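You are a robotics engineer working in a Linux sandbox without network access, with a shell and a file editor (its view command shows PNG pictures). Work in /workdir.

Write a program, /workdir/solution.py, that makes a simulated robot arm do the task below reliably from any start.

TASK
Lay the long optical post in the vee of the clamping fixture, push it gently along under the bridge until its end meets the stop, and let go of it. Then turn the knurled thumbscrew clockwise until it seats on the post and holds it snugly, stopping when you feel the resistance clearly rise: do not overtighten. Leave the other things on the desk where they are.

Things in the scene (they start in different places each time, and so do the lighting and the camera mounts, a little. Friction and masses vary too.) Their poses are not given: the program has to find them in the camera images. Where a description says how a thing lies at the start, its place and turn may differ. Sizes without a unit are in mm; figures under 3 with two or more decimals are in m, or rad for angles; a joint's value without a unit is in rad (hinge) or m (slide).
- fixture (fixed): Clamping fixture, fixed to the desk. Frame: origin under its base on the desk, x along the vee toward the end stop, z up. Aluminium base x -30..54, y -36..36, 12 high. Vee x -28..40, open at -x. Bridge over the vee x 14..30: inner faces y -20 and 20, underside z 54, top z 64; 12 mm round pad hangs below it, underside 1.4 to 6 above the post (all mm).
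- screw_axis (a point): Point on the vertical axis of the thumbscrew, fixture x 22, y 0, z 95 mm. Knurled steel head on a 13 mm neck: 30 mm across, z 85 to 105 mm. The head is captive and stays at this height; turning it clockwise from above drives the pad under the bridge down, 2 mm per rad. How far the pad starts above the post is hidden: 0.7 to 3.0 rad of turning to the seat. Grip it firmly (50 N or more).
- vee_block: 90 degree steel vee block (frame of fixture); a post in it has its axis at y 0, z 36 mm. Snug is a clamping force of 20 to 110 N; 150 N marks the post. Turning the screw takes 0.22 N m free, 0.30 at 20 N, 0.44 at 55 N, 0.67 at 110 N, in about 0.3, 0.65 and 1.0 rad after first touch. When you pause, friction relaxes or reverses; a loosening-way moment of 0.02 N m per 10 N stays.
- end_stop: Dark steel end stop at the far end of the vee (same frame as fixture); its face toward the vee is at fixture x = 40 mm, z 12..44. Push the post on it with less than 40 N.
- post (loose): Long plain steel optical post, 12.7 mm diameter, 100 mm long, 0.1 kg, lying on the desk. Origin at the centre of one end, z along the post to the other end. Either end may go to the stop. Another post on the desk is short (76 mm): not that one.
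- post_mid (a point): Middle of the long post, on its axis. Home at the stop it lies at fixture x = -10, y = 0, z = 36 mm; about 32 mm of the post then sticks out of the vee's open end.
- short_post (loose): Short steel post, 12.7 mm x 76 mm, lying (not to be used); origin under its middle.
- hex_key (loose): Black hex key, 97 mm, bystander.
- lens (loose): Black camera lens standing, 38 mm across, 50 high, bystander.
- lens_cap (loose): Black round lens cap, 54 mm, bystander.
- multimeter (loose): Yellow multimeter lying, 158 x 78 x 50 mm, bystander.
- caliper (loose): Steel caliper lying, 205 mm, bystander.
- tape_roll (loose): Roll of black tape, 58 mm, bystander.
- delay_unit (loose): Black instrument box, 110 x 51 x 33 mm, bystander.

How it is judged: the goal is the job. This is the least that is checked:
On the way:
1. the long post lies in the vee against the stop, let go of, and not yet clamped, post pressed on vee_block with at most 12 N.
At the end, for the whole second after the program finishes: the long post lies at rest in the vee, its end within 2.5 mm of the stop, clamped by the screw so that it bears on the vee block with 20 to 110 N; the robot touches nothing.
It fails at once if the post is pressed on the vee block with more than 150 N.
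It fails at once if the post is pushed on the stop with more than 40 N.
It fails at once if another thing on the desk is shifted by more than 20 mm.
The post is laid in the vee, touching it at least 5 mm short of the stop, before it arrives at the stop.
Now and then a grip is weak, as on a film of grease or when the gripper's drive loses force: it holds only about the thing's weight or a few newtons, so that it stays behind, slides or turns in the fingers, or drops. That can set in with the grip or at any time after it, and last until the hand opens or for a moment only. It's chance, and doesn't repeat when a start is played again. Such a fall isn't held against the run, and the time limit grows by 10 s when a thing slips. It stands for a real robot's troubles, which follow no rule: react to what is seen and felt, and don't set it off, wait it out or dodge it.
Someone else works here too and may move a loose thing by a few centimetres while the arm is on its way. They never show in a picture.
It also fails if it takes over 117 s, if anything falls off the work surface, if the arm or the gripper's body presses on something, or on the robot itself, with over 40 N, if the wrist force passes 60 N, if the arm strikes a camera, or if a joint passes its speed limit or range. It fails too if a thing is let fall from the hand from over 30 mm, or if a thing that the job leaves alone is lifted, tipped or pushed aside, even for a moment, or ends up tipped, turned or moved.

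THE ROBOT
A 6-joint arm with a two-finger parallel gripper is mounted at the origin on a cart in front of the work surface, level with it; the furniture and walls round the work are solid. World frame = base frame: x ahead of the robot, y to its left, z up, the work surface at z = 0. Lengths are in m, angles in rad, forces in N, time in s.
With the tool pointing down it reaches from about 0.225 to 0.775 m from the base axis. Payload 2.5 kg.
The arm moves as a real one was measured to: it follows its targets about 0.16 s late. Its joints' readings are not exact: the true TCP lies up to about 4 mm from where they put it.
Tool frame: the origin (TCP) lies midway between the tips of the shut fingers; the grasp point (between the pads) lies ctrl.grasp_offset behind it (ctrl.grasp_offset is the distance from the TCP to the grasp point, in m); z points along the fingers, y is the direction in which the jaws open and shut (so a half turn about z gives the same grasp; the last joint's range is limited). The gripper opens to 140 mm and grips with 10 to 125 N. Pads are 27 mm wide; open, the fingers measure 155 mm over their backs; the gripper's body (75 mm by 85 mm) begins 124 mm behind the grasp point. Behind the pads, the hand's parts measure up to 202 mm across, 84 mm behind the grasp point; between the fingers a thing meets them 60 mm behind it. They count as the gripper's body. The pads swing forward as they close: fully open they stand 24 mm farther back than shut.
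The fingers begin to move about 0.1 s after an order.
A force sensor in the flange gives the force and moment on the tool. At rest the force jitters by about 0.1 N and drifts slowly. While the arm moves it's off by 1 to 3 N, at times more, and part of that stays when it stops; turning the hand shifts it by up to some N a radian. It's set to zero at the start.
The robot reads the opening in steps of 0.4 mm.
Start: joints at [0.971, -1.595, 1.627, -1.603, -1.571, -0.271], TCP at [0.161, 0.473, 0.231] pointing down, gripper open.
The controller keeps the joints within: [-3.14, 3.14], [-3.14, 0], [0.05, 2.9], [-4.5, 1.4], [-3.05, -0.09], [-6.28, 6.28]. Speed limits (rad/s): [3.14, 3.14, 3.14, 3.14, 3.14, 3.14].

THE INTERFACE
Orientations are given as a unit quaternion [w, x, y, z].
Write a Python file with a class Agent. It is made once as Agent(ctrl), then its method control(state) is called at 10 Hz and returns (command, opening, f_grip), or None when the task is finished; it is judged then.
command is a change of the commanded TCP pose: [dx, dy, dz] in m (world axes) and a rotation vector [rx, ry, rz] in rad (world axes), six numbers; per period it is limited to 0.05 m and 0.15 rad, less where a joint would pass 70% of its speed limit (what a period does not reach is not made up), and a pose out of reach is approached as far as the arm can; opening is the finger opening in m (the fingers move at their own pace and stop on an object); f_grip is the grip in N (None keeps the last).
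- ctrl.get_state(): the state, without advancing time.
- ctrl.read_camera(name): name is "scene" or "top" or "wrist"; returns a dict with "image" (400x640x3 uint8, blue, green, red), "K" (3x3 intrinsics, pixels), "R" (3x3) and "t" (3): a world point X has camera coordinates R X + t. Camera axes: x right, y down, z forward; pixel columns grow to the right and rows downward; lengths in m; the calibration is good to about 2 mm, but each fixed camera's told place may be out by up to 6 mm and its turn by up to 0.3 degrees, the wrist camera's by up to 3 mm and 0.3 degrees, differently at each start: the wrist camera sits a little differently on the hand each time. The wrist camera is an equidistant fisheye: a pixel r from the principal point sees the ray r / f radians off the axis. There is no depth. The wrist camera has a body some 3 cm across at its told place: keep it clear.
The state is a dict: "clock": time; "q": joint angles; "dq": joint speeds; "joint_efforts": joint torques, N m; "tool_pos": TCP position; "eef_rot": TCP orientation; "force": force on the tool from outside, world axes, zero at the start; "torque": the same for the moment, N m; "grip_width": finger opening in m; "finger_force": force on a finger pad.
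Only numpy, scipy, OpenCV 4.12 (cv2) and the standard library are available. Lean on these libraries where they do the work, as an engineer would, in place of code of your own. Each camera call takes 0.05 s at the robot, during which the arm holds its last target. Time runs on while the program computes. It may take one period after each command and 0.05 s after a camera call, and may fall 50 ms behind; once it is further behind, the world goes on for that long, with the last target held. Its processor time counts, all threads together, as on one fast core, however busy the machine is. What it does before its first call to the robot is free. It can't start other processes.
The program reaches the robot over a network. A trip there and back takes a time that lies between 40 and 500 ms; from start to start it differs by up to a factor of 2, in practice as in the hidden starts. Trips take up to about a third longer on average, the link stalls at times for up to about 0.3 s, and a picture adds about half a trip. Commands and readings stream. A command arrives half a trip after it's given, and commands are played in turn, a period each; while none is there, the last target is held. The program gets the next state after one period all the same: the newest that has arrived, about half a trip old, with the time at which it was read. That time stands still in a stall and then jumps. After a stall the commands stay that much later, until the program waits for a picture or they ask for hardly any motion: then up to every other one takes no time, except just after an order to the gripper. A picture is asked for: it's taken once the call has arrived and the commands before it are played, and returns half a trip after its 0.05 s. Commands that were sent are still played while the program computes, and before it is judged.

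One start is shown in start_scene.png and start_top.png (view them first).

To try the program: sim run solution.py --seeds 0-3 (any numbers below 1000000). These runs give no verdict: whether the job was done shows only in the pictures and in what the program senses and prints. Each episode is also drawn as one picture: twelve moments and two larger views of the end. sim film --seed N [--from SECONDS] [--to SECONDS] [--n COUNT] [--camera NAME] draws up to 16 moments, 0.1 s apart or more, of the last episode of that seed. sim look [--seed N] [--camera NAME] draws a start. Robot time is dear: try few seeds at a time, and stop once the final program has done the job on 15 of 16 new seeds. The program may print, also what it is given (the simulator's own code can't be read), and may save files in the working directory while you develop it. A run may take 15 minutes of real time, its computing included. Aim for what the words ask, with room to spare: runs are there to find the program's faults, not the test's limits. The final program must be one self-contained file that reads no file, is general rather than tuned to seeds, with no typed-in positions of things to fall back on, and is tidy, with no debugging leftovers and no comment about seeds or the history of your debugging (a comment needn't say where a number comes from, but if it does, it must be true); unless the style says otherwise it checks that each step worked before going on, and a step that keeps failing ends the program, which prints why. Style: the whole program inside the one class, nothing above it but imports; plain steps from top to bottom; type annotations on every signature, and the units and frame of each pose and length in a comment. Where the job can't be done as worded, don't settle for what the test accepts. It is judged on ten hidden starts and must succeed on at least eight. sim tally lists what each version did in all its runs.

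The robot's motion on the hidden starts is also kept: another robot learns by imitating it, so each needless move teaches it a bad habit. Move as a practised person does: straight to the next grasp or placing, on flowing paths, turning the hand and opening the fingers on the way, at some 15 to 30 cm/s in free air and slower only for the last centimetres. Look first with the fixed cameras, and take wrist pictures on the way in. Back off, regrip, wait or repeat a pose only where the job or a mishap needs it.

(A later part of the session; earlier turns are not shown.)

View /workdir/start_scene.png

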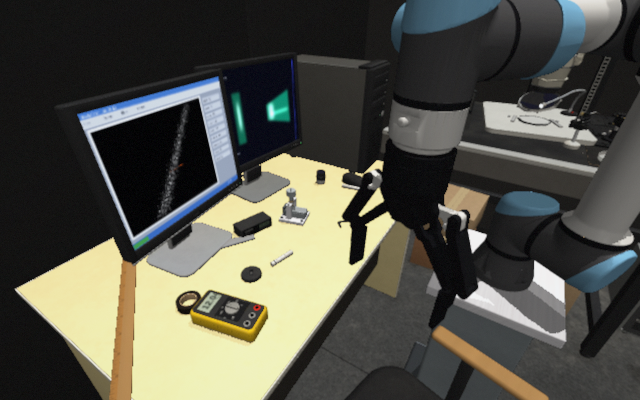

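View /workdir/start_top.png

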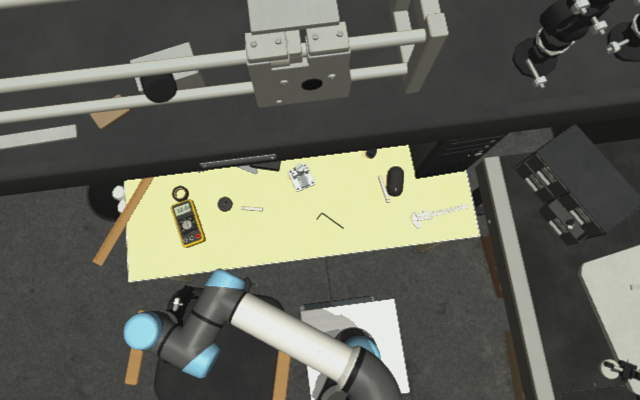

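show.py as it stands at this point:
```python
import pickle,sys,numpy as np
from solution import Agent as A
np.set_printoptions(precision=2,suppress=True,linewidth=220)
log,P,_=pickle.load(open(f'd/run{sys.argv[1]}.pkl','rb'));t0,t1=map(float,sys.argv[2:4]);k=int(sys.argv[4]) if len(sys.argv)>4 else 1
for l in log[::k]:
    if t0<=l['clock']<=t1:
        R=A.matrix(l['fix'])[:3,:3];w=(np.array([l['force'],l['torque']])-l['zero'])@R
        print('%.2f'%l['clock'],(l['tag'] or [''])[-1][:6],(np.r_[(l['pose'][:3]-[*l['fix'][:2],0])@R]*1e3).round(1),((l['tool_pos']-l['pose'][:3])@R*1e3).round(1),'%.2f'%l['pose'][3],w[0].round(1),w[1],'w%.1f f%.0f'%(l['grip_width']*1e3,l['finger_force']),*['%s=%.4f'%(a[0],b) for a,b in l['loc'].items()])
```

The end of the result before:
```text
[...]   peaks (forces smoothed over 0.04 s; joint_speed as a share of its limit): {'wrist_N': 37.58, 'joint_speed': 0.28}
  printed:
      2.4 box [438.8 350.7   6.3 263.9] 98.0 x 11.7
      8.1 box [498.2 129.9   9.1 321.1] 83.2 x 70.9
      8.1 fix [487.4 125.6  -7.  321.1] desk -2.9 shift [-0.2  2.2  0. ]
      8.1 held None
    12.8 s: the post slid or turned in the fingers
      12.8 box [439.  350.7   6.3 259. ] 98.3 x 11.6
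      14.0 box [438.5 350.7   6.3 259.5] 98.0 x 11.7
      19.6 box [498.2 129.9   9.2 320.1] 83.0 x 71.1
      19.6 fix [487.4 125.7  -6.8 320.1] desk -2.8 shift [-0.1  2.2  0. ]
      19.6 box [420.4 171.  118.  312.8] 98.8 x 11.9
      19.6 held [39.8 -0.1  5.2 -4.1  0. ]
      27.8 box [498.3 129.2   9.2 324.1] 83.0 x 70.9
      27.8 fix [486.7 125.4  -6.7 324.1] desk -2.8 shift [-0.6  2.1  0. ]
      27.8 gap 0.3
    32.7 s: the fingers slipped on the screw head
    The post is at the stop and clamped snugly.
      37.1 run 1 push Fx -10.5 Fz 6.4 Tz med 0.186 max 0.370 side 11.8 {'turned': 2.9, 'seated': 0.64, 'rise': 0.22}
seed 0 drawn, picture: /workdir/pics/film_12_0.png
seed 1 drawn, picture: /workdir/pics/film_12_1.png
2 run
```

```bash
cd /workdir; python3 show.py 0 3.5 7; python3 show.py 0 9.5 17; python3 show.py 0 17.5 30 2
```

```bash
cd /workdir; python3 show.py 1 4 12 2;python3 show.py 1 20.5 27 2;  python3 show.py 1 29 37 2; cat > pics.py <<'E'
import pickle,sys,numpy as np,cv2
R=[]
for n in sys.argv[1:]:
    log,P,_=pickle.load(open(f'd/run{n}.pkl','rb'))
    for name,p,st,_ in P[2:]:
        im=p['image'][20:340,130:510].copy();cv2.putText(im,'%s %.1f'%(n,st['clock']),(5,20),0,.6,(0,0,255),2);R.append(im)
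R+=[R[0]*0]*(-len(R)%5)
cv2.imwrite('a.png',np.vstack([np.hstack(R[i:i+5]) for i in range(0,len(R),5)]))
E
python3 pics.py 0 1
```

View /workdir/a.png

```text
3.62 move [-126.4  352.6   42.7] [  9.5 -22.8  27.3] 1.43 [-2.3 -0.3 -0. ] [-0.02  0.07  0.01] w27.9 f0
3.67 move [-128.5  357.8   27.3] [ 11.5 -27.5  42.5] 1.43 [-2.3 -0.3 -0. ] [-0.03  0.06  0.01] w27.9 f0
3.82 move [-129.1  359.2   14.8] [ 10.6 -25.   52.6] 1.44 [-0.3 -0.7  0.5] [-0.07  0.02  0.01] w27.9 f0
3.89 move [-129.1  359.2    6.7] [  8.9 -20.9  57.2] 1.44 [-0.9 -0.4 -0.2] [-0.02  0.03  0.  ] w27.9 f0
4.01 move [-129.1  359.2    4. ] [  6.  -13.4  50.4] 1.44 [-1.6  0.8  0.2] [0.05 0.04 0.  ] w27.9 f0
4.11 pick_p [-129.1  359.2    3.4] [ 3.6 -8.2 41.4] 1.44 [-0.8 -0.5  1.1] [-0.01  0.05  0.01] w27.9 f0
4.21 pick_p [-129.1  359.2    2.9] [ 1.8 -3.8 30.1] 1.44 [-0.6  0.1  0.5] [0.04 0.06 0.01] w27.9 f0
4.31 pick_p [-129.1  359.2    2.3] [ 0.6 -1.3 18.4] 1.44 [-1.3  0.1 -1.1] [0.03 0.06 0.  ] w27.9 f0
4.40 pick_p [-129.1  359.2    1.8] [ 0.1 -0.5 10.3] 1.44 [-2.3 -0.2 -0.7] [ 0.01  0.06 -0.  ] w27.9 f0
4.52 pick_p [-129.1  359.2    1.8] [-0.1 -0.2  4.4] 1.44 [-1.4 -0.3 -0.2] [-0.01  0.06  0.01] w27.9 f0
4.58 pick_p [-129.1  359.2    1.8] [-0.1 -0.1  3. ] 1.44 [-1.4 -0.2 -0.1] [0.   0.05 0.  ] w27.9 f0
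4.72 pick_p [-129.1  359.2    1.2] [-0.  0.  2.] 1.44 [-1.7 -0.3  0.4] [-0.    0.06  0.  ] w27.9 f0
4.81 pick_p [-129.1  359.2    0.7] [-0.  0.  2.] 1.44 [-1.7 -0.6  0.2] [0.   0.06 0.  ] w27.9 f0
4.92 pick_p [-129.1  359.2    0.1] [-0.   0.   1.9] 1.44 [-1.6 -0.3  0.1] [0.   0.06 0.01] w27.9 f0
5.02 pick_p [-129.1  359.2   -0.3] [0.  0.  2.2] 1.44 [-1.7 -0.4  0.1] [-0.    0.06  0.01] w27.9 f0
5.11 pick_p [-129.1  359.2   -0.5] [-0.   0.   2.2] 1.44 [-1.8 -0.5  0.3] [-0.01  0.06  0.01] w27.9 f0
5.22 pick_p [-129.1  359.2   -0.8] [0.  0.  2.2] 1.44 [-1.5 -0.7  0.5] [-0.01  0.06  0.01] w27.9 f0
5.28 pick_p [-129.1  359.2   -1.2] [-0.   0.   2.2] 1.44 [-1.4 -0.5  0.1] [-0.    0.07  0.01] w27.9 f0
5.42 pick_p [-129.1  359.2   -1.7] [0.  0.  2.1] 1.44 [-1.7 -0.2 -0. ] [-0.01  0.06  0.01] w27.9 f0
5.52 pick_p [-129.1  359.2   -2.3] [-0.   0.   2.2] 1.44 [-1.7 -0.7  0.3] [-0.01  0.05  0.01] w27.9 f0
5.61 pick_p [-129.1  359.2   -2.6] [ 0.  -0.   2.2] 1.44 [-1.5 -0.2  0.4] [-0.    0.06  0.01] w27.9 f0
5.72 pick_p [-129.1  359.2   -2.9] [0.  0.  2.2] 1.44 [-1.2 -0.5  0.4] [-0.    0.05  0.  ] w27.9 f0
5.82 pick_p [-129.1  359.2   -3.3] [-0.  -0.   2.2] 1.44 [-1.3 -0.1  0.2] [-0.    0.05  0.  ] w27.9 f0
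5.88 pick_p [-129.1  359.2   -3.5] [-0.   0.   2.2] 1.44 [-1.3 -0.4  0.3] [ 0.    0.05 -0.  ] w27.9 f0
6.01 pick_p [-129.1  359.2   -4.1] [-0.  0.  2.] 1.44 [-1.5 -0.1  0.2] [-0.    0.04  0.01] w27.9 f0
6.12 pick_p [-129.1  359.2   -4.6] [0.  0.  2.2] 1.44 [-1.5 -0.  -0.1] [0.01 0.04 0.  ] w27.9 f0
6.21 pick_p [-129.1  359.2   -5. ] [0.  0.  2.2] 1.44 [-1.4 -0.2 -0. ] [0.   0.05 0.  ] w27.9 f0
6.30 pick_p [-129.1  359.2   -5.3] [0.  0.  2.2] 1.44 [-1.5 -0.3 -0.1] [0.01 0.05 0.  ] w27.9 f0
6.40 pick_p [-129.1  359.2   -1.8] [ 0.   0.  -1.5] 1.44 [-2.5 -1.3  4.2] [-0.4   0.54  0.01] w27.9 f2
6.47 close_ [-129.1  359.2   -1.8] [ 0.   0.1 -1.6] 1.44 [-4.3 -2.3  9.4] [-0.9   1.16  0.04] w27.9 f5
6.61 close_ [-129.1  359.2   -1.8] [ 0.1  0.1 -1.6] 1.44 [-7.  -5.  17.5] [-1.83  2.28  0.06] w27.9 f9
6.71 close_ [-129.1  359.2   -1.8] [ 0.2  0.1 -1.7] 1.44 [-9.  -6.7 22.7] [-2.39  2.95  0.08] w27.9 f11
6.82 close_ [-129.1  359.2   -1.8] [ 0.1  0.1 -1.6] 1.44 [-5.8 -4.  10.9] [-1.44  1.76  0.05] w27.9 f6
6.92 close_ [-129.1  359.2   -1.8] [ 0.   0.  -0.9] 1.44 [-1.8 -0.   0.2] [ 0.01  0.05 -0.  ] w25.5 f0
9.61 move [-89.7  51.1 118.4] [-4.9 42.5  0.1] -0.32 [1.7 1.2 2. ] [ 0.03 -0.    0.01] w11.0 f20 l=0.0278
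10.14 move [-90.1  46.  113.6] [0.4 7.2 6.3] -0.32 [-0.   0.6  0.2] [ 0.03 -0.01  0.  ] w11.0 f20 l=0.0278
10.26 move [-90.7  37.4 105.7] [ 1.  15.5 14.3] -0.32 [-0.   0.2  0.3] [ 0.04 -0.02 -0.  ] w11.0 f20 l=0.0278
10.36 move [-91.5  25.7  94.4] [ 1.8 27.  25.5] -0.32 [0.4 0.  0.5] [ 0.06 -0.01 -0.  ] w11.0 f20 l=0.0278
10.43 move [-92.3  14.3  80.7] [ 2.6 38.1 38.8] -0.33 [0.6 0.3 0.6] [ 0.06 -0.01  0.  ] w11.0 f20 l=0.0278
10.56 move [-92.9   6.2  65.5] [ 3.  43.3 51.3] -0.33 [0.2 0.6 1.2] [0.12 0.   0.01] w11.0 f20 l=0.0278
10.66 move [-93.2   1.5  51.2] [ 3.1 42.5 60.5] -0.33 [ 1.6 -0.5  1.2] [ 0.07 -0.03 -0.01] w11.0 f20 l=0.0278
10.72 move [-93.3   0.1  40.1] [ 2.9 39.6 67.5] -0.33 [ 0.4 -0.2  2.8] [ 0.11 -0.02  0.  ] w11.0 f20 l=0.0278
10.86 move [-93.3   0.1  33.1] [ 2.1 25.4 60.1] -0.33 [-0.2 -1.   0.7] [ 0.02 -0.02 -0.  ] w11.0 f20 l=0.0278
10.93 move [-93.3   0.1  30.8] [ 1.6 18.5 53.7] -0.33 [ 0.8 -1.4 -0. ] [-0.02 -0.03 -0.  ] w11.0 f20 l=0.0278
11.04 lay_po [-93.3   0.1  30.5] [ 0.9  9.1 38.7] -0.33 [ 0.9 -1.1  1.2] [-0.04 -0.05 -0.  ] w11.0 f20 l=0.0278
11.15 lay_po [-93.3   0.1  30.2] [ 0.4  3.6 24.9] -0.33 [-0.6 -0.9 -0.3] [-0.04 -0.03 -0.01] w11.0 f20 l=0.0278
11.26 lay_po [-93.3   0.1  29.9] [ 0.   1.1 13.3] -0.33 [-0.2 -1.6  0.4] [-0.02 -0.03  0.01] w11.0 f20 l=0.0278
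11.32 lay_po [-93.3   0.1  29.6] [-0.1  0.5  8.3] -0.33 [-0.6 -1.4 -0.4] [-0.01 -0.03 -0.  ] w11.0 f20 l=0.0278
11.46 lay_po [-93.3   0.1  29.6] [-0.2  0.1  2.7] -0.33 [ 0.8 -0.6 -0.2] [ 0.01 -0.06 -0.  ] w11.0 f20 l=0.0278
11.56 lay_po [-93.3   0.1  29.5] [-0.2  0.   1.3] -0.33 [ 0.1 -0.5  0.6] [ 0.03 -0.04 -0.  ] w11.0 f20 l=0.0278
11.65 lay_po [-93.3   0.1  29.2] [-0.1  0.   1.1] -0.33 [ 0.1 -0.2  0.8] [ 0.03 -0.05 -0.  ] w11.0 f20 l=0.0278
11.72 lay_po [-93.3   0.1  28.9] [-0.1  0.   1.1] -0.33 [ 0.3 -0.4  0.8] [ 0.03 -0.05 -0.  ] w11.0 f20 l=0.0278
11.85 lay_po [-93.3   0.1  28.6] [-0.1  0.   1. ] -0.33 [ 0.3 -0.5  0.7] [ 0.02 -0.06 -0.01] w11.0 f20 l=0.0278
11.96 lay_po [-93.3   0.1  28.3] [-0.1  0.   1.2] -0.33 [ 0.6 -0.3  0.5] [-0.01 -0.06 -0.01] w11.0 f20 l=0.0278
12.04 lay_po [-93.3   0.1  28.2] [-0.1  0.   1.2] -0.33 [ 0.4 -0.5  0.7] [-0.02 -0.06 -0.02] w11.0 f20 l=0.0278
12.15 lay_po [-93.3   0.1  28. ] [-0.1 -0.   1.2] -0.33 [ 0.6 -0.5  0.8] [-0.06 -0.07 -0.03] w11.0 f20 l=0.0278
12.26 lay_po [-93.3   0.1  28.5] [-0.1 -0.   0.4] -0.33 [ 0.4 -0.5  1. ] [-0.13 -0.07 -0.04] w11.0 f20 l=0.0278
12.36 push_p [-92.5   0.1  28.5] [-0.9 -0.   0.1] -0.33 [ 0.3 -0.7  1.1] [-0.17 -0.09 -0.04] w11.0 f20 h=-0.0493
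12.44 push_p [-90.9   0.   28.5] [-2.4 -0.  -0. ] -0.33 [-0.2 -0.7  1.6] [-0.21 -0.09 -0.05] w11.0 f20 h=-0.0493
12.53 push_p [-88.5   0.   28.5] [-4.8 -0.  -0.2] -0.33 [ 0.1 -0.9  1.5] [-0.24 -0.09 -0.06] w11.0 f20 h=-0.0493
12.66 push_p [-85.7  -0.   28.5] [-7.6 -0.  -0.3] -0.33 [ 0.6 -0.7  2. ] [-0.25 -0.14 -0.07] w11.0 f20 h=-0.0493
12.74 push_p [-83.1  -0.   28.5] [-10.1   0.   -0.1] -0.33 [ 0.  -1.1  1.7] [-0.28 -0.01 -0.07] w11.0 f20 h=-0.0493
12.86 push_p [-81.3  -0.1  28.5] [-11.2   0.1  -0.1] -0.33 [-0.1 -1.1  1.1] [-0.25 -0.01 -0.07] w11.0 f20 h=-0.0493
12.97 push_p [-79.5  -0.1  28.5] [-11.3   0.   -0. ] -0.33 [ 0.2 -1.5  1.7] [-0.23 -0.01 -0.06] w11.0 f20 h=-0.0493
13.00 push_p [-78.1  -0.1  28.5] [-12.    0.1  -0. ] -0.33 [ 0.1 -1.4  1.1] [-0.22 -0.02 -0.06] w11.0 f20 h=-0.0493
13.14 push_p [-76.   -0.1  28.5] [-10.7   0.   -0. ] -0.33 [ 0.1 -1.5  1.2] [-0.23 -0.02 -0.05] w11.0 f20 h=-0.0493
13.25 push_p [-73.6  -0.1  28.5] [-10.4   0.    0. ] -0.33 [-0.5 -1.3  0.8] [-0.23 -0.02 -0.05] w11.0 f20 h=-0.0493
13.36 push_p [-71.3  -0.2  28.5] [-10.5   0.   -0. ] -0.33 [-0.6 -1.5  0.9] [-0.24 -0.01 -0.05] w11.0 f20 h=-0.0493
13.46 push_p [-69.2  -0.2  28.5] [-10.8   0.   -0. ] -0.33 [-1.3 -1.1  1.2] [-0.21  0.01 -0.04] w11.0 f20 h=-0.0493
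13.55 push_p [-67.3  -0.2  28.5] [-11.2   0.   -0. ] -0.33 [-1.2 -0.9  0.9] [-0.21  0.01 -0.05] w11.0 f20 h=-0.0493
13.62 push_p [-65.6  -0.2  28.5] [-11.4   0.   -0. ] -0.33 [-0.8 -1.6  0.5] [-0.22 -0.01 -0.06] w11.0 f20 h=-0.0493
13.71 push_p [-63.8  -0.2  28.5] [-11.4   0.   -0. ] -0.33 [-0.5 -1.6  0.8] [-0.22 -0.01 -0.05] w11.0 f20 h=-0.0493
13.84 push_p [-61.6  -0.2  28.5] [-10.6   0.   -0. ] -0.33 [-0.6 -1.5  0.9] [-0.21 -0.01 -0.05] w11.0 f20 h=-0.0493
13.93 push_p [-59.6  -0.3  28.5] [-11.   0.  -0.] -0.33 [-0.7 -1.5  1.3] [-0.21 -0.01 -0.05] w11.0 f20 h=-0.0493
14.05 push_p [-57.4  -0.3  28.5] [-10.7   0.   -0. ] -0.33 [-1.1 -0.7  0.9] [-0.21 -0.01 -0.06] w11.0 f20 h=-0.0493
14.16 push_p [-55.3  -0.3  28.5] [-10.9   0.   -0. ] -0.33 [-0.7 -0.8  1. ] [-0.21 -0.01 -0.05] w11.0 f20 h=-0.0493
14.26 push_p [-53.3  -0.3  28.5] [-11.   0.  -0.] -0.33 [-0.8 -1.3  0.7] [-0.21  0.   -0.05] w11.0 f20 h=-0.0493
14.32 push_p [-52.1  -0.3  28.5] [-11.   0.  -0.] -0.33 [-0.9 -1.2  1.2] [-0.21 -0.01 -0.05] w11.0 f20 h=-0.0493
14.45 push_p [-51.4  -0.4  28.5] [-8.9  0.  -0. ] -0.33 [-0.5 -1.4  0.7] [-0.22 -0.02 -0.05] w11.0 f20 h=-0.0493
14.54 push_p [-51.   -0.4  28.5] [-7.4 -0.  -0. ] -0.33 [-0.5 -1.6  0.8] [-0.22 -0.01 -0.05] w11.0 f20 h=-0.0493
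14.66 push_p [-50.7  -0.4  28.5] [-5.2  0.  -0. ] -0.33 [-0.7 -1.4  0.4] [-0.22 -0.02 -0.05] w11.0 f20 h=-0.0493
14.76 push_p [-50.6  -0.4  28.5] [-3.5  0.  -0. ] -0.33 [-0.4 -1.2  0.5] [-0.21 -0.03 -0.05] w11.0 f20 h=-0.0493
14.86 push_p [-50.5  -0.4  28.5] [-2.2  0.1 -0. ] -0.33 [-0.5 -1.5  0.6] [-0.21 -0.02 -0.05] w11.0 f20 h=-0.0493
14.93 push_p [-50.4  -0.5  28.5] [-1.6  0.  -0. ] -0.33 [-0.1 -1.3  0.6] [-0.21 -0.04 -0.05] w11.0 f20 h=-0.0493
15.04 push_p [-50.2  -0.5  28.5] [-1.2  0.  -0. ] -0.33 [-0.7 -1.3  0.6] [-0.2  -0.02 -0.05] w11.0 f20 h=-0.0493
15.16 push_p [-49.8  -0.5  28.5] [-1.1  0.  -0.1] -0.33 [-0.7 -1.2  0.7] [-0.18 -0.01 -0.04] w11.0 f20 h=-0.0493
15.26 push_p [-49.5  -0.5  28.5] [-1.2  0.  -0.1] -0.33 [-0.6 -1.4  0.9] [-0.18 -0.01 -0.04] w11.0 f20 h=-0.0493
15.36 push_p [-49.3  -0.5  28.5] [-1.3  0.  -0. ] -0.33 [-0.4 -1.4  0.9] [-0.17 -0.02 -0.04] w11.0 f20 h=-0.0493
15.43 push_p [-49.2  -0.5  28.5] [-1.3  0.  -0. ] -0.33 [-0.3 -1.3  1. ] [-0.17 -0.01 -0.04] w11.0 f20 h=-0.0493
15.53 push_p [-49.   -0.6  28.5] [-1.3  0.  -0. ] -0.33 [-0.6 -1.5  0.8] [-0.17 -0.01 -0.03] w11.0 f20 h=-0.0493
15.66 push_p [-48.7  -0.6  28.5] [-1.2  0.  -0. ] -0.33 [ 0.  -1.2  0.4] [-0.16 -0.02 -0.03] w11.0 f20 h=-0.0493
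15.77 push_p [-48.5  -0.6  28.5] [-1.2  0.  -0. ] -0.33 [-0.1 -1.1  1. ] [-0.13 -0.02 -0.03] w11.0 f20 h=-0.0493
15.85 push_p [-48.2  -0.6  28.5] [-1.2  0.  -0. ] -0.33 [-0.4 -0.9  0.9] [-0.14 -0.02 -0.03] w11.0 f20 h=-0.0493
15.93 push_p [-48.1  -0.6  28.5] [-1.4  0.  -0.1] -0.33 [-1.4 -0.9  0.5] [-0.13  0.29 -0.03] w11.0 f20 h=-0.0493
16.06 push_p [-48.   -0.6  28.5] [-1.4  0.  -0.2] -0.33 [-2.5 -1.   0.8] [-0.16  0.75 -0.04] w11.0 f20 h=-0.0493
16.15 push_p [-47.9  -0.6  28.5] [-1.5  0.1 -0.2] -0.33 [-4. -1.  1.] [-0.17  1.14 -0.04] w11.0 f20 h=-0.0493
16.26 push_p [-47.8  -0.6  28.5] [-1.5  0.1 -0.3] -0.33 [-5.4 -0.9  1.4] [-0.19  1.63 -0.05] w11.0 f20 h=-0.0493
16.36 open_f [-47.8  -0.6  28.5] [-1.4  0.  -0.4] -0.33 [-6.8 -1.1  1.7] [-0.21  2.05 -0.05] w11.0 f20
16.40 open_f [-47.8  -0.6  28.5] [-1.4  0.1 -0.4] -0.33 [-7.5 -1.4  1.7] [-0.21  2.21 -0.05] w11.0 f20
16.57 open_f [-47.8  -0.6  28.5] [-1.4  0.  -0.5] -0.33 [-8.6 -0.9  2.1] [-0.22  2.67 -0.04] w11.0 f20
16.66 open_f [-47.8  -0.6  28.5] [-1.4  0.  -0.6] -0.33 [-9.3 -1.1  2.4] [-0.22  2.87 -0.04] w11.0 f21
16.74 open_f [-47.8  -0.6  28.5] [-1.3  0.  -0.6] -0.33 [-9.6 -1.2  2.5] [-0.23  3.   -0.03] w11.0 f21
16.86 open_f [-47.8  -0.6  28.5] [-0.  0. -0.] -0.33 [ 0.1 -0.5  1.1] [ 0.02 -0.08  0.  ] w37.3 f0
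16.92 move [-47.2  -0.6  31.9] [-0.6 -0.  -3.3] -0.33 [-0.  -0.5  1.1] [ 0.01 -0.08  0.  ] w47.6 f0
18.12 move [-29.7   0.3  82.3] [-7.4  0.1 -0.3] -0.33 [ 0.6 -0.1  1.4] [ 0.03 -0.07 -0.  ] w47.9 f0
18.32 move [-7.5  0.2 82.2] [-29.5   0.2   0.2] -0.33 [ 0.5 -0.5  1.2] [ 0.02 -0.04 -0.  ] w47.9 f0
18.52 move [14.6  0.  82. ] [-48.2   0.4   0.4] -0.33 [-0.  -0.7  1.5] [ 0.02 -0.07 -0.01] w47.9 f0
18.71 move [22. -0. 82.] [-45.6   0.4   0.4] -0.32 [-0.9 -0.2  1.5] [ 0.01  0.05 -0.  ] w47.9 f0
18.89 close_ [22. -0. 82.] [-25.2   0.2   0.3] -0.32 [ 1.1 -0.2 -0.5] [-0.02 -0.1  -0.  ] w47.9 f0 t=0.0000 s=0.0000
19.12 close_ [22. -0. 82.] [-5.  0.  0.] -0.32 [ 0.2 -0.8 -0.2] [ 0.   -0.1   0.01] w47.9 f0 t=0.0000 s=0.0000
19.32 close_ [22. -0. 82.] [-0.5 -0.9  0.4] -0.32 [-9.9 -5.7  8.1] [-2.02  3.04 -0.11] w26.7 f60 t=0.0000 s=0.0000
19.52 tighte [21.9 -0.2 82.1] [-0.4 -0.6  0.3] -0.41 [-10.   -6.6  10.3] [-2.12  3.21 -0.08] w26.7 f60 t=0.0000 s=0.0000
19.73 tighte [21.8 -0.4 82.2] [-0.2 -0.5  0.2] -0.59 [-10.2  -6.6  10.2] [-2.12  3.28 -0.08] w26.7 f60 t=0.0000 s=0.0000
19.93 tighte [21.7 -0.6 82.2] [-0.2 -0.4  0.2] -0.77 [-8.8 -6.7  9.4] [-1.99  2.9   0.2 ] w26.7 f60 t=0.0000 s=0.0000
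20.12 tighte [21.6 -0.7 82.3] [-0.2 -0.3  0.1] -0.93 [-6.7 -5.9  7.4] [-1.46  2.32  0.2 ] w26.7 f59 t=0.1259 s=0.0000 r=-0.0064
20.32 tighte [21.6 -0.7 82.3] [-0.1 -0.1  0.1] -1.10 [-4.9 -4.6  5.2] [-0.93  1.78  0.2 ] w26.7 f59 t=0.2994 s=0.0008 r=0.0002
20.50 tighte [21.6 -0.7 82.4] [-0.1 -0.   0.1] -1.22 [-4.2 -4.8  3.9] [-0.54  1.33  0.19] w26.7 f59 t=0.4426 s=0.0008 r=-0.0067
20.71 tighte [21.5 -0.7 82.4] [-0.   0.1  0.1] -1.40 [-2.6 -3.9  1.6] [-0.13  0.78  0.19] w26.7 f59 t=0.6170 s=0.0008 r=-0.0087
20.90 tighte [21.5 -0.7 82.4] [0.  0.1 0.1] -1.56 [-2.1 -4.4  0.6] [0.09 0.36 0.2 ] w26.7 f59 t=0.7595 s=0.0008 r=-0.0034
21.12 tighte [21.6 -0.6 82.4] [0.1 0.1 0.1] -1.73 [-0.8 -3.7  0.4] [ 0.3  -0.17  0.19] w26.7 f59 t=0.9295 s=0.0008 r=-0.0044
21.31 tighte [21.6 -0.6 82.5] [0.1 0.2 0.1] -1.89 [-1.4 -4.3 -1.7] [ 0.45 -0.58  0.19] w26.7 f59 t=1.0895 s=0.0096 r=0.0021
21.53 tighte [21.7 -0.5 82.5] [0.2 0.2 0.1] -2.05 [-0.9 -4.4 -2.1] [ 0.57 -1.04  0.19] w26.7 f59 t=1.2667 s=0.0096 r=0.0025
21.73 tighte [21.7 -0.4 82.5] [0.2 0.2 0. ] -2.23 [ 0.4 -4.7 -2.7] [ 0.62 -1.41  0.2 ] w26.7 f59 t=1.4249 s=0.0357 r=0.0095
21.87 tighte [21.8 -0.3 82.5] [0.3 0.2 0. ] -2.34 [ 0.8 -5.1 -2.7] [ 0.57 -1.66  0.2 ] w26.7 f59 t=1.5378 s=0.0441 r=0.0118
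22.12 tighte [21.9 -0.3 82.5] [0.3 0.2 0.1] -2.51 [ 1.1 -5.8 -5.1] [ 0.45 -2.06  0.21] w26.3 f59 t=1.7476 s=0.0643 r=0.0171
22.15 tighte [22.  -0.3 82.5] [0.2 0.1 0. ] -2.58 [ 0.5 -5.5 -5.7] [ 0.42 -2.12  0.22] w26.3 f59 t=1.7771 s=0.0895 r=0.0239
22.47 tighte [22.2 -0.2 82.5] [0.3 0.  0. ] -2.67 [-0.6 -6.  -5.9] [ 0.18 -2.35  0.21] w26.3 f59 t=2.0002 s=0.1307 r=0.0150
22.71 tighte [22.3 -0.2 82.6] [ 0.4 -0.   0. ] -2.85 [ 0.2 -6.2 -6.3] [-0.02 -2.49  0.22] w26.3 f59 t=2.1553 s=0.1307 r=0.0286
22.91 tighte [22.4 -0.3 82.6] [ 0.3 -0.   0. ] -3.03 [-1.9 -6.4 -5.2] [-0.2  -2.32  0.23] w26.3 f59 t=2.2624 s=0.1307 r=0.0257
23.12 tighte [22.5 -0.3 82.6] [ 0.4 -0.1  0. ] -3.21 [-2.7 -6.7 -5.5] [-0.42 -2.31  0.24] w26.3 f59 t=2.4240 s=0.1307 r=0.0322
23.33 tighte [22.7 -0.3 82.6] [ 0.4 -0.2  0. ] -3.39 [-3.  -6.4 -6.1] [-0.66 -2.3   0.25] w26.3 f59 t=2.6064 s=0.1307 r=0.0348
23.52 tighte [22.8 -0.4 82.6] [ 0.4 -0.2  0. ] -3.57 [-3.9 -6.1 -6.6] [-0.91 -2.16  0.26] w26.3 f59 t=2.7677 s=0.1527 r=0.0407
23.72 tighte [22.9 -0.5 82.6] [ 0.3 -0.3  0. ] -3.72 [-5.8 -7.  -4.3] [-1.21 -1.89  0.3 ] w26.3 f59 t=2.9386 s=0.2597 r=0.0693
23.93 tighte [23.  -0.7 82.6] [ 0.3 -0.4  0.1] -3.78 [-6.1 -6.3 -4.2] [-1.51 -1.45  0.33] w26.3 f59 t=3.1333 s=0.3447 r=0.0979
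24.06 tighte [23.1 -0.8 82.6] [ 0.2 -0.4  0.1] -3.87 [-7.9 -6.3 -4.1] [-1.64 -1.18  0.36] w26.3 f59 t=3.2340 s=0.4067 r=0.1227
24.32 tighte [23.2 -0.9 82.7] [ 0.2 -0.4  0.1] -3.90 [-9.1 -5.9 -0.4] [-1.69 -0.62  0.37] w26.3 f59 t=3.3851 s=0.4067 r=0.1188
24.49 tighte [23.3 -1.1 82.7] [ 0.2 -0.3  0.1] -4.03 [-10.   -5.6  -1.1] [-1.67 -0.45  0.38] w26.3 f59 t=3.4237 s=0.4349 r=0.1295
24.73 tighte [23.3 -1.2 82.7] [ 0.1 -0.3  0. ] -4.12 [-12.2  -4.6  -0.3] [-1.57 -0.08  0.37] w26.3 f59 t=3.5076 s=0.4349 r=0.1149
24.93 tighte [23.3 -1.3 82.8] [ 0.1 -0.3  0.1] -4.21 [-11.9  -3.1  -0. ] [-1.47  0.25  0.39] w26.3 f59 t=3.5984 s=0.4349 r=0.1304
25.12 tighte [23.4 -1.4 82.8] [ 0.  -0.4  0.1] -4.29 [-12.3  -3.3   0.7] [-1.47  0.56  0.42] w26.3 f59 t=3.7074 s=0.4570 r=0.1217
25.32 tighte [23.4 -1.5 82.8] [ 0.  -0.3  0.1] -4.34 [-13.5  -2.4   1.9] [-1.41  0.83  0.47] w26.3 f60 t=3.7865 s=0.4838 r=0.1535
25.52 tighte [23.3 -1.6 82.8] [-0.  -0.3  0.1] -4.43 [-13.   -2.1   2.1] [-1.37  1.1   0.41] w26.3 f60 t=3.8733 s=0.4838 r=0.0821
25.70 tighte [23.3 -1.7 82.9] [-0.  -0.3  0.1] -4.49 [-13.7  -1.9   3.2] [-1.31  1.23  0.52] w26.3 f60 t=3.9373 s=0.4946 r=0.1578
25.78 tighte [23.3 -1.8 82.9] [-0.1 -0.2  0.1] -4.51 [-13.7  -0.5   3.2] [-1.23  1.31  0.43] w26.3 f60 t=3.9641 s=0.4946 r=0.0732
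26.12 tighte [23.3 -1.9 82.9] [-0.1 -0.2  0.1] -4.60 [-13.4  -0.5   3.8] [-1.12  1.61  0.52] w26.3 f60 t=4.0973 s=0.4946 r=0.1469
26.31 tighte [23.2 -2.  83. ] [-0.1 -0.2  0.1] -4.67 [-13.7  -0.1   2.9] [-1.04  1.65  0.48] w26.3 f60 t=4.1320 s=0.5053 r=0.1024
26.52 open_f [23.2 -2.  83. ] [-0.1 -0.2  0.1] -4.68 [-13.9   1.4   3.2] [-0.9   1.7   0.59] w26.3 f60 t=4.1961 s=0.6370 r=0.2148
26.71 open_f [23.2 -2.  83. ] [-0.2 -0.3  0.1] -4.68 [-13.9   1.4   3.6] [-0.83  1.87  0.48] w26.3 f60 t=4.1961 s=0.6370 r=0.2148
26.90 open_f [23.2 -2.  83. ] [-0.3 -0.3  0.1] -4.68 [-10.    1.1 -11.4] [-0.79  0.4   0.44] w29.1 f19 t=4.1961 s=0.6370 r=0.2148
27.13 move [23.2 -2.  86.1] [-0.  -0.  -3.1] -4.68 [-9.   4.4 -1. ] [0.16 0.27 0.08] w47.9 f0
27.32 move [ 23.2  -2.  108. ] [  0.   0. -25.] -4.68 [-8.8  4.8 -0.7] [0.17 0.26 0.09] w47.9 f0
27.52 move [ 23.2  -2.  129.8] [ -0.1   0.  -46.7] -4.68 [-8.9  4.8 -1.2] [0.17 0.27 0.08] w47.9 f0
27.73  [ 23.2  -2.  133. ] [ -0.2   0.  -42.3] -4.68 [-9.6  4.2 -2.2] [0.15 0.27 0.09] w47.9 f0
```

```text
4.19 pick_p [-14.7 225.9   1.8] [-0.1 -0.   2.4] 0.26 [-3.9  0.8  0.1] [ 0.    0.02 -0.01] w27.9 f0
4.40 pick_p [-14.7 225.9   0.7] [ 0.  -0.   1.9] 0.26 [-4.1  1.2  0.3] [ 0.02  0.02 -0.01] w27.9 f0
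4.59 pick_p [-14.7 225.9  -0.4] [-0.  -0.   2.2] 0.26 [-4.1  0.9 -0.3] [ 0.02  0.02 -0.01] w27.9 f0
4.78 pick_p [-14.7 225.9  -0.8] [-0.   0.   2.2] 0.26 [-3.9  1.1 -0.1] [ 0.01  0.01 -0.01] w27.9 f0
4.99 pick_p [-14.7 225.9  -1.9] [ 0.  -0.   2.2] 0.26 [-4.2  0.5  0.5] [ 0.01  0.01 -0.01] w27.9 f0
5.19 pick_p [-14.7 225.9  -2.6] [-0.  -0.   2.2] 0.26 [-3.9  0.9  1. ] [ 0.  0. -0.] w27.9 f0
5.40 pick_p [-14.7 225.9  -3.4] [-0.  -0.   2.2] 0.26 [-3.9  0.8  0.7] [ 0.01 -0.   -0.  ] w27.9 f0
5.58 pick_p [-14.7 225.9  -4.3] [-0.  -0.   2.2] 0.26 [-3.9  1.   0.9] [ 0.01  0.   -0.01] w27.9 f0
5.79 pick_p [-14.7 225.9  -5.1] [ 0.  -0.   2.2] 0.26 [-4.1  0.8  0.6] [ 0.    0.   -0.01] w27.9 f0
6.00 close_ [-14.7 225.9  -1.7] [ 0.1  0.1 -1.6] 0.26 [-12.7  -0.8  18.9] [-0.43  2.84  0.01] w27.9 f9
6.21 close_ [-14.7 225.9  -1.7] [ 0.2  0.  -1.7] 0.26 [-20.6  -2.2  36.3] [-0.99  5.71 -0.02] w27.9 f18
6.40 close_ [-14.7 225.9  -1.7] [ 0.1  0.  -0.8] 0.26 [-4.4  1.2  0.7] [ 0.01  0.01 -0.  ] w24.0 f0
6.58 move [-14.9 225.5   1.6] [ 0.2  0.4 -3.4] 0.26 [-3.9  0.9 -0.5] [ 0.01  0.01 -0.  ] w11.0 f20
6.81 move [-16.4 222.4  27.3] [  1.6   3.5 -29.1] 0.26 [-3.6  1.1 -0.7] [ 0.02  0.02 -0.01] w11.0 f20
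6.96 move [-19.9 214.7  73.7] [  5.   11.2 -75.3] 0.26 [-3.9  1.4 -0.9] [ 0.01  0.04 -0.01] w11.0 f20
7.18 move [-30.6 191.4 105. ] [ 14.9  33.2 -96.2] 0.27 [-4.6  1.6 -3.2] [ 0.04  0.07 -0.01] w11.0 f20
7.39 move [-49.8 149.3 114. ] [ 32.6  70.8 -70.7] 0.29 [-4.5  0.4 -2.2] [ 0.06  0.04 -0.01] w11.0 f20
7.58 move [-71.4 102.1 117. ] [ 49.5 106.8 -35.5] 0.30 [-3.9  1.7 -0.5] [ 0.12  0.   -0.  ] w11.0 f20
7.79 move [-87.6  66.8 119.3] [ 51.1 110.1 -11.6] 0.32 [-4.4  1.1  0.8] [0.09 0.02 0.  ] w11.0 f20
8.00 move [-93.  55. 120.] [35.6 76.  -5. ] 0.32 [-3.9  2.1 -0.3] [ 0.02  0.05 -0.  ] w11.0 f20
8.66 move [-85.2  70.8 120. ] [ -7.3 -10.2  -0. ] 0.32 [-3.8  1.2 -1. ] [0.01 0.07 0.  ] w11.0 f20
8.87 move [-63.  102.4 120. ] [-29.6 -42.   -0.1] 0.31 [-4.   1.1 -0.7] [-0.01  0.07  0.  ] w11.0 f20
9.06 move [-33.4 144.6 120. ] [-55.4 -78.8  -0. ] 0.29 [-3.5 -0.7 -1.3] [-0.09  0.12 -0.01] w11.0 f20
9.27 move [ -3.8 186.7 120. ] [ -70.6 -100.9    0.1] 0.28 [-4.4  0.2 -1.7] [-0.11  0.16 -0.01] w11.0 f20
9.46 move [ 18.4 218.3 120. ] [-68.5 -98.7   0.3] 0.27 [-4.   1.2 -1.9] [-0.03  0.07 -0.01] w11.0 f20
9.65 move [ 25.8 228.9 120. ] [-47.9 -69.5   0.4] 0.26 [-3.7 -0.6 -0.8] [ 0.01  0.05 -0.02] w11.0 f20
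9.87 move [ 24.3 228.9 115.4] [-17.4 -27.9   4.8] 0.26 [-2.9  0.7 -0.7] [ 0.1   0.01 -0.01] w11.0 f20
10.05 move [ 19.7 229.2 101.7] [ 1.4 -7.2 18.2] 0.26 [-2.2  1.1 -0. ] [ 0.11 -0.02 -0.02] w11.0 f20
10.22 move [ 13.5 229.6  83.5] [11.3 -1.7 35.6] 0.26 [-3.1  0.  -0.6] [ 0.05  0.02 -0.02] w11.0 f20
10.43 move [  7.4 229.9  65.2] [15.5 -1.  46.1] 0.26 [-3.3  0.9  0.7] [ 0.01  0.03 -0.  ] w11.0 f20
10.66 move [  1.3 230.3  47. ] [15.9 -0.9 46.9] 0.26 [-4.   0.6 -0.3] [ 0.01  0.05 -0.01] w11.0 f20
10.86 move [ -4.9 230.6  28.7] [15.9 -0.9 47.2] 0.26 [-3.4  1.7 -0. ] [0.01 0.04 0.01] w11.0 f20
11.04 move [-10.6 230.9  11.6] [16.1 -0.9 47.5] 0.26 [-4.3  0.6 -0.1] [0.02 0.05 0.01] w11.0 f20
11.25 move [-13.7 231.1   2.5] [12.8 -0.7 37.7] 0.26 [-3.2  0.8 -0.4] [ 0.01  0.06 -0.01] w11.0 f20
11.44 open_f [-14.1 231.1   1.3] [ 7.3 -0.4 21.5] 0.26 [-4.2 -0.1 -1.2] [ 0.01  0.06 -0.01] w11.0 f20
11.63 open_f [-14.1 231.1   1.3] [ 2.5 -0.2  7.6] 0.26 [-4.4  0.8 -1. ] [ 0.01  0.08 -0.01] w11.0 f20
11.85 open_f [-14.1 231.1   1.3] [ 0.1 -0.   0.8] 0.26 [-4.1  0.4  0.5] [ 0.    0.02 -0.01] w14.9 f0
20.57 move [-93.7   6.1  64.4] [ 0.7 44.7 45.4] 0.32 [0.6 0.  0.6] [ 0.15 -0.05 -0.  ] w11.0 f20 l=0.0280
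20.77 move [-93.8  -0.1  40.1] [ 0.7 37.9 59.8] 0.32 [0.4 0.3 0.6] [ 0.16 -0.06 -0.  ] w11.0 f20 l=0.0280
20.95 move [-93.8  -0.1  31. ] [ 0.6 18.8 50.8] 0.32 [ 0.4 -0.8  0.1] [ 0.03 -0.09  0.  ] w11.0 f20 l=0.0280
21.17 lay_po [-93.8  -0.1  30.4] [ 0.2  3.6 23.3] 0.32 [ 1.  -0.6 -0.7] [ 0.01 -0.09 -0.01] w11.0 f20 l=0.0280
21.35 lay_po [-93.8  -0.1  29.8] [-0.2  0.4  7.1] 0.32 [ 0.2 -0.1 -0.2] [ 0.05 -0.09 -0.01] w11.0 f20 l=0.0280
21.51 lay_po [-93.8  -0.1  29.8] [-0.1  0.1  2. ] 0.32 [0.4 0.  0. ] [ 0.07 -0.1  -0.01] w11.0 f20 l=0.0280
21.77 lay_po [-93.8  -0.1  29.2] [-0.1  0.   1. ] 0.32 [ 0.8 -0.2  0.9] [ 0.06 -0.1  -0.01] w11.0 f20 l=0.0280
21.95 lay_po [-93.8  -0.1  28.6] [-0.1 -0.   1.2] 0.32 [ 0.8 -0.3  0.9] [ 0.01 -0.1  -0.03] w11.0 f20 l=0.0280
22.17 lay_po [-93.8  -0.1  28.2] [-0.1 -0.   1.2] 0.32 [ 0.9 -0.4  1.3] [-0.04 -0.12 -0.03] w11.0 f20 l=0.0280
22.38 lay_po [-93.8  -0.1  27.8] [-0.  -0.1  1.1] 0.32 [ 0.3 -0.9  1.9] [-0.08 -0.08 -0.05] w11.0 f20 l=0.0280
22.56 lay_po [-93.8  -0.1  28.1] [-0.  -0.1  0.4] 0.32 [ 0.4 -0.9  2.5] [-0.08 -0.05 -0.05] w11.0 f20 l=0.0280
22.77 push_p [-91.4  -0.1  28.1] [-2.3 -0.1  0. ] 0.32 [ 0.5 -0.5  2.8] [-0.06 -0.06 -0.04] w11.0 f20 h=-0.0498
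22.98 push_p [-86.2  -0.1  28.1] [-7.5 -0.1 -0.3] 0.32 [ 0.4 -0.5  3. ] [-0.06 -0.08 -0.03] w11.0 f20 h=-0.0498
23.15 push_p [-81.8  -0.1  28.1] [-11.3  -0.    0. ] 0.32 [-0.3 -0.1  2.7] [ 0.02 -0.01 -0.02] w11.0 f20 h=-0.0498
23.38 push_p [-78.1  -0.1  28.1] [-11.1  -0.1   0. ] 0.32 [-0.5 -0.6  2.2] [ 0.04 -0.01 -0.02] w11.0 f20 h=-0.0498
23.52 push_p [-74.2  -0.1  28.1] [-11.2  -0.    0. ] 0.32 [ 0.  -0.2  1.6] [ 0.04 -0.04 -0.02] w11.0 f20 h=-0.0498
23.77 push_p [-69.8  -0.1  28.1] [-10.7  -0.1   0.1] 0.32 [ 0.  -0.7  1.8] [-0.01 -0.02 -0.03] w11.0 f20 h=-0.0498
23.97 push_p [-65.8  -0.1  28.1] [-10.9  -0.1   0.1] 0.32 [ 0.5 -0.1  2. ] [-0.06 -0.03 -0.03] w11.0 f20 h=-0.0498
24.14 push_p [-61.8  -0.1  28.1] [-11.3  -0.1   0.1] 0.32 [-0.7 -0.2  1.7] [-0.1  -0.01 -0.04] w11.0 f20 h=-0.0498
24.37 push_p [-57.6  -0.1  28.1] [-10.8  -0.1   0. ] 0.32 [-0.2 -0.6  1.6] [-0.12 -0.02 -0.04] w11.0 f20 h=-0.0498
24.57 push_p [-53.6  -0.2  28.1] [-10.7  -0.1   0.1] 0.32 [-0.4 -0.8  1.6] [-0.13 -0.03 -0.05] w11.0 f20 h=-0.0498
24.74 push_p [-51.8  -0.2  28.1] [-8.9 -0.1  0.1] 0.32 [ 0.3 -0.7  1.6] [-0.13 -0.02 -0.05] w11.0 f20 h=-0.0498
24.98 push_p [-51.2  -0.2  28.1] [-4.7 -0.1  0.1] 0.32 [-0.1 -1.2  1. ] [-0.13 -0.03 -0.06] w11.0 f20 h=-0.0498
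25.13 push_p [-50.9  -0.2  28.1] [-2.4 -0.   0. ] 0.32 [ 0.3 -0.5  2. ] [-0.13 -0.03 -0.05] w11.0 f20 h=-0.0498
25.31 push_p [-50.6  -0.3  28.1] [-1.2 -0.   0. ] 0.32 [ 0.3 -0.8  2.1] [-0.11 -0.04 -0.05] w11.0 f20 h=-0.0498
25.56 push_p [-49.9  -0.3  28.1] [-1.1 -0.   0. ] 0.32 [ 0.1 -0.6  1.7] [-0.09 -0.03 -0.05] w11.0 f20 h=-0.0498
25.77 push_p [-49.5  -0.3  28.1] [-1.3 -0.   0. ] 0.32 [ 0.1 -0.3  2. ] [-0.06 -0.02 -0.03] w11.0 f20 h=-0.0498
25.97 push_p [-49.1  -0.3  28.1] [-1.2 -0.   0.1] 0.32 [ 0.2 -0.2  1.9] [-0.03 -0.03 -0.04] w11.0 f20 h=-0.0498
26.13 push_p [-48.6  -0.3  28.1] [-1.3 -0.   0. ] 0.32 [-0.4 -0.5  1.6] [-0.02  0.07 -0.04] w11.0 f20 h=-0.0498
26.35 push_p [-48.3  -0.3  28.1] [-1.4 -0.  -0.1] 0.32 [-3.  -0.9  2.3] [-0.09  0.99 -0.03] w11.0 f20 h=-0.0498
26.57 open_f [-48.2  -0.3  28.1] [-1.4 -0.1 -0.2] 0.32 [-6.7 -1.1  3.7] [-0.22  2.23 -0.02] w11.0 f21
26.76 open_f [-48.2  -0.3  28.1] [-1.3 -0.1 -0.3] 0.32 [-9.8 -1.3  5.9] [-0.26  3.21 -0.02] w11.0 f21
26.95 open_f [-48.2  -0.3  28.1] [-1.3 -0.1 -0.3] 0.32 [-9.7 -1.3  2.5] [-0.29  2.83 -0.04] w11.8 f10
29.20 close_ [22.   0.  82.2] [-11.5  -0.   -0.1] 0.32 [ 0.1 -0.1 -0.7] [-0.   -0.11 -0.01] w47.9 f0 t=0.0000 s=0.0000
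29.39 close_ [22.   0.  82.2] [-1.9 -0.  -0. ] 0.32 [ 0.4  0.1 -0.3] [-0.01 -0.11 -0.01] w47.2 f0 t=0.0000 s=0.0000
29.57 tighte [21.9 -0.1 82.3] [-0.4 -0.8  0.4] 0.29 [-8.4 -4.7 11.2] [-1.59  2.92 -0.07] w26.7 f60 t=0.0000 s=0.0000
29.79 tighte [21.8 -0.3 82.4] [-0.3 -0.5  0.2] 0.14 [-9.4 -4.6 11.3] [-1.56  3.24 -0.07] w26.7 f60 t=0.0000 s=0.0000
30.02 tighte [21.7 -0.5 82.4] [-0.2 -0.4  0.2] -0.04 [-9.3 -4.7 10.5] [-1.54  3.15  0.19] w26.7 f60 t=0.0000 s=0.0000
30.21 tighte [21.7 -0.6 82.5] [-0.2 -0.3  0.2] -0.21 [-8.  -2.9  7.8] [-1.18  2.68  0.2 ] w26.7 f59 t=0.0499 s=0.0000 r=0.0000
30.41 tighte [21.6 -0.7 82.5] [-0.1 -0.1  0.1] -0.37 [-6.  -0.8  6.7] [-0.58  2.16  0.2 ] w26.7 f59 t=0.2117 s=0.0000 r=0.0000
30.61 tighte [21.6 -0.7 82.6] [-0.1 -0.   0.1] -0.54 [-5.6  1.3  6.6] [-0.01  1.62  0.18] w26.7 f59 t=0.3890 s=0.0000 r=-0.0123
30.79 tighte [21.5 -0.7 82.6] [-0.   0.1  0.1] -0.70 [-5.5  2.2  5.6] [0.37 1.12 0.19] w26.7 f59 t=0.5385 s=0.0000 r=-0.0072
31.02 tighte [21.5 -0.6 82.6] [0.  0.2 0.1] -0.88 [-3.4  3.9  2.1] [0.72 0.47 0.17] w26.7 f59 t=0.7285 s=0.0000 r=-0.0284
31.21 tighte [21.6 -0.6 82.7] [0.1 0.2 0. ] -1.06 [-1.3  6.6  1.3] [ 0.91 -0.09  0.16] w26.7 f59 t=0.8937 s=0.0000 r=-0.0369
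31.41 tighte [21.6 -0.5 82.7] [0.2 0.2 0.1] -1.22 [0.2 6.8 1. ] [ 1.04 -0.65  0.16] w26.7 f59 t=1.0566 s=0.0000 r=-0.0363
31.58 tighte [21.7 -0.4 82.7] [0.2 0.3 0. ] -1.37 [ 2.   8.  -1.6] [ 1.15 -1.17  0.14] w26.7 f59 t=1.2112 s=0.0000 r=-0.0452
31.77 tighte [21.8 -0.3 82.7] [0.3 0.3 0. ] -1.53 [ 3.7  8.1 -2.6] [ 1.13 -1.68  0.14] w26.7 f59 t=1.3698 s=0.0000 r=-0.0410
32.01 tighte [21.9 -0.2 82.7] [0.3 0.2 0. ] -1.71 [ 5.5  8.4 -4.2] [ 0.94 -2.25  0.13] w26.3 f59 t=1.5627 s=0.0000 r=-0.0397
32.20 tighte [22.  -0.1 82.7] [0.4 0.1 0.1] -1.88 [ 7.   8.2 -5.4] [ 0.76 -2.64  0.11] w26.3 f59 t=1.6360 s=0.0000 r=-0.0365
32.41 tighte [22.2 -0.1 82.8] [0.4 0.1 0. ] -1.99 [ 9.6  9.  -6.5] [ 0.48 -3.02  0.12] w26.3 f59 t=1.8059 s=0.0000 r=-0.0347
32.61 tighte [22.3 -0.1 82.8] [0.4 0.1 0. ] -2.17 [10.8  7.1 -7.5] [ 0.17 -3.34  0.11] w26.3 f59 t=1.8059 s=0.0000 r=-0.0347
32.81 open_f [22.3 -0.1 82.8] [0.6 0.  0. ] -2.17 [12.3  7.4 -7.9] [-0.08 -3.46  0.12] w26.3 f59 t=1.8059 s=0.0000 r=-0.0347
33.01 open_f [22.3 -0.1 82.8] [ 0.8 -0.1  0. ] -2.17 [11.4  7.1 -7.5] [-0.39 -3.55  0.11] w26.3 f59 t=1.8059 s=0.0000 r=-0.0347
33.21 close_ [22.3 -0.1 82.8] [-0.  -0.  -0.1] -2.17 [ 2.3  7.7 -0.1] [ 0.03 -0.06 -0.14] w47.9 f0 t=1.8059 s=0.0000 r=-0.0347
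33.42 close_ [22.3 -0.1 82.8] [-0. -0.  0.] -2.17 [ 2.3  7.7 -0.5] [ 0.04 -0.06 -0.14] w47.9 f0 t=1.8059 s=0.0000 r=-0.0347
33.61 close_ [22.3 -0.1 82.8] [0. 0. 0.] -2.17 [ 2.1  7.7 -0.2] [ 0.04 -0.06 -0.14] w44.0 f0 t=1.8059 s=0.0000 r=-0.0347
33.82 tighte [22.4 -0.2 82.8] [ 0.4 -0.5  0.5] -2.20 [4.3 4.2 3.8] [-1.06 -0.47 -0.13] w26.3 f60 t=1.8059 s=0.0000 r=-0.0347
34.01 tighte [22.5 -0.3 83. ] [ 0.3 -0.4  0.4] -2.35 [4.1 4.1 3.7] [-1.06 -0.47 -0.12] w26.3 f60 t=1.8059 s=0.0000 r=-0.0347
34.22 tighte [22.6 -0.4 83.1] [ 0.2 -0.3  0.2] -2.53 [3.7 4.  3.4] [-1.07 -0.46  0.11] w26.3 f60 t=1.8059 s=0.0000 r=-0.0347
34.41 tighte [22.7 -0.5 83.1] [ 0.2 -0.3  0.2] -2.70 [3.4 4.8 2.3] [-1.06 -0.43  0.1 ] w26.3 f60 t=1.8059 s=0.0000 r=-0.0347
34.61 tighte [22.7 -0.6 83.2] [ 0.2 -0.3  0.2] -2.87 [4.5 4.3 2.8] [-1.02 -0.41  0.13] w26.3 f60 t=1.9677 s=0.0000 r=-0.0184
34.79 tighte [22.8 -0.7 83.3] [ 0.2 -0.3  0.2] -3.03 [5.  3.8 2.4] [-1.02 -0.37  0.17] w26.3 f60 t=2.1304 s=0.0972 r=0.0259
34.99 tighte [22.9 -0.8 83.3] [ 0.2 -0.3  0.2] -3.18 [5.1 3.  3.1] [-1.03 -0.27  0.2 ] w26.3 f60 t=2.3017 s=0.2621 r=0.0699
35.20 tighte [22.9 -0.9 83.4] [ 0.1 -0.3  0.2] -3.26 [5.3 3.  2.3] [-1.05 -0.11  0.23] w26.3 f60 t=2.4741 s=0.3521 r=0.1009
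35.38 tighte [23.  -1.  83.5] [ 0.1 -0.3  0.2] -3.32 [6.1 3.5 2.4] [-1.06  0.03  0.28] w26.3 f60 t=2.6114 s=0.4688 r=0.1475
35.60 tighte [23.  -1.1 83.5] [ 0.1 -0.3  0.2] -3.41 [5.1 2.3 3.4] [-1.    0.22  0.22] w26.3 f60 t=2.7571 s=0.4688 r=0.0901
35.82 tighte [23.  -1.2 83.6] [ 0.1 -0.3  0.2] -3.44 [5.3 2.7 3.3] [-0.92  0.35  0.22] w26.3 f60 t=2.8469 s=0.5326 r=0.0706
36.00 open_f [23.  -1.2 83.6] [ 0.  -0.2  0.2] -3.47 [4.7 2.7 3.4] [-0.86  0.41  0.36] w26.3 f60 t=2.8954 s=0.6426 r=0.2170
36.22 open_f [23.  -1.2 83.6] [ 0.  -0.3  0.2] -3.47 [4.9 3.2 2.5] [-0.75  0.47  0.32] w26.3 f60 t=2.8954 s=0.6426 r=0.2170
36.41 open_f [23.  -1.2 83.6] [-0.1 -0.3  0. ] -3.47 [ 6.8  2.7 -3.1] [-0.27 -0.05 -0.1 ] w30.7 f0 t=2.8954 s=0.6426 r=0.2170
36.60 move [23.  -1.2 96.1] [  0.   -0.  -12.5] -3.47 [ 6.8  4.5 -0.8] [ 0.02 -0.09 -0.09] w47.9 f0
36.82 move [ 23.   -1.2 121.1] [  0.   -0.  -37.5] -3.47 [ 6.9  4.6 -0.9] [ 0.02 -0.09 -0.08] w47.9 f0
```

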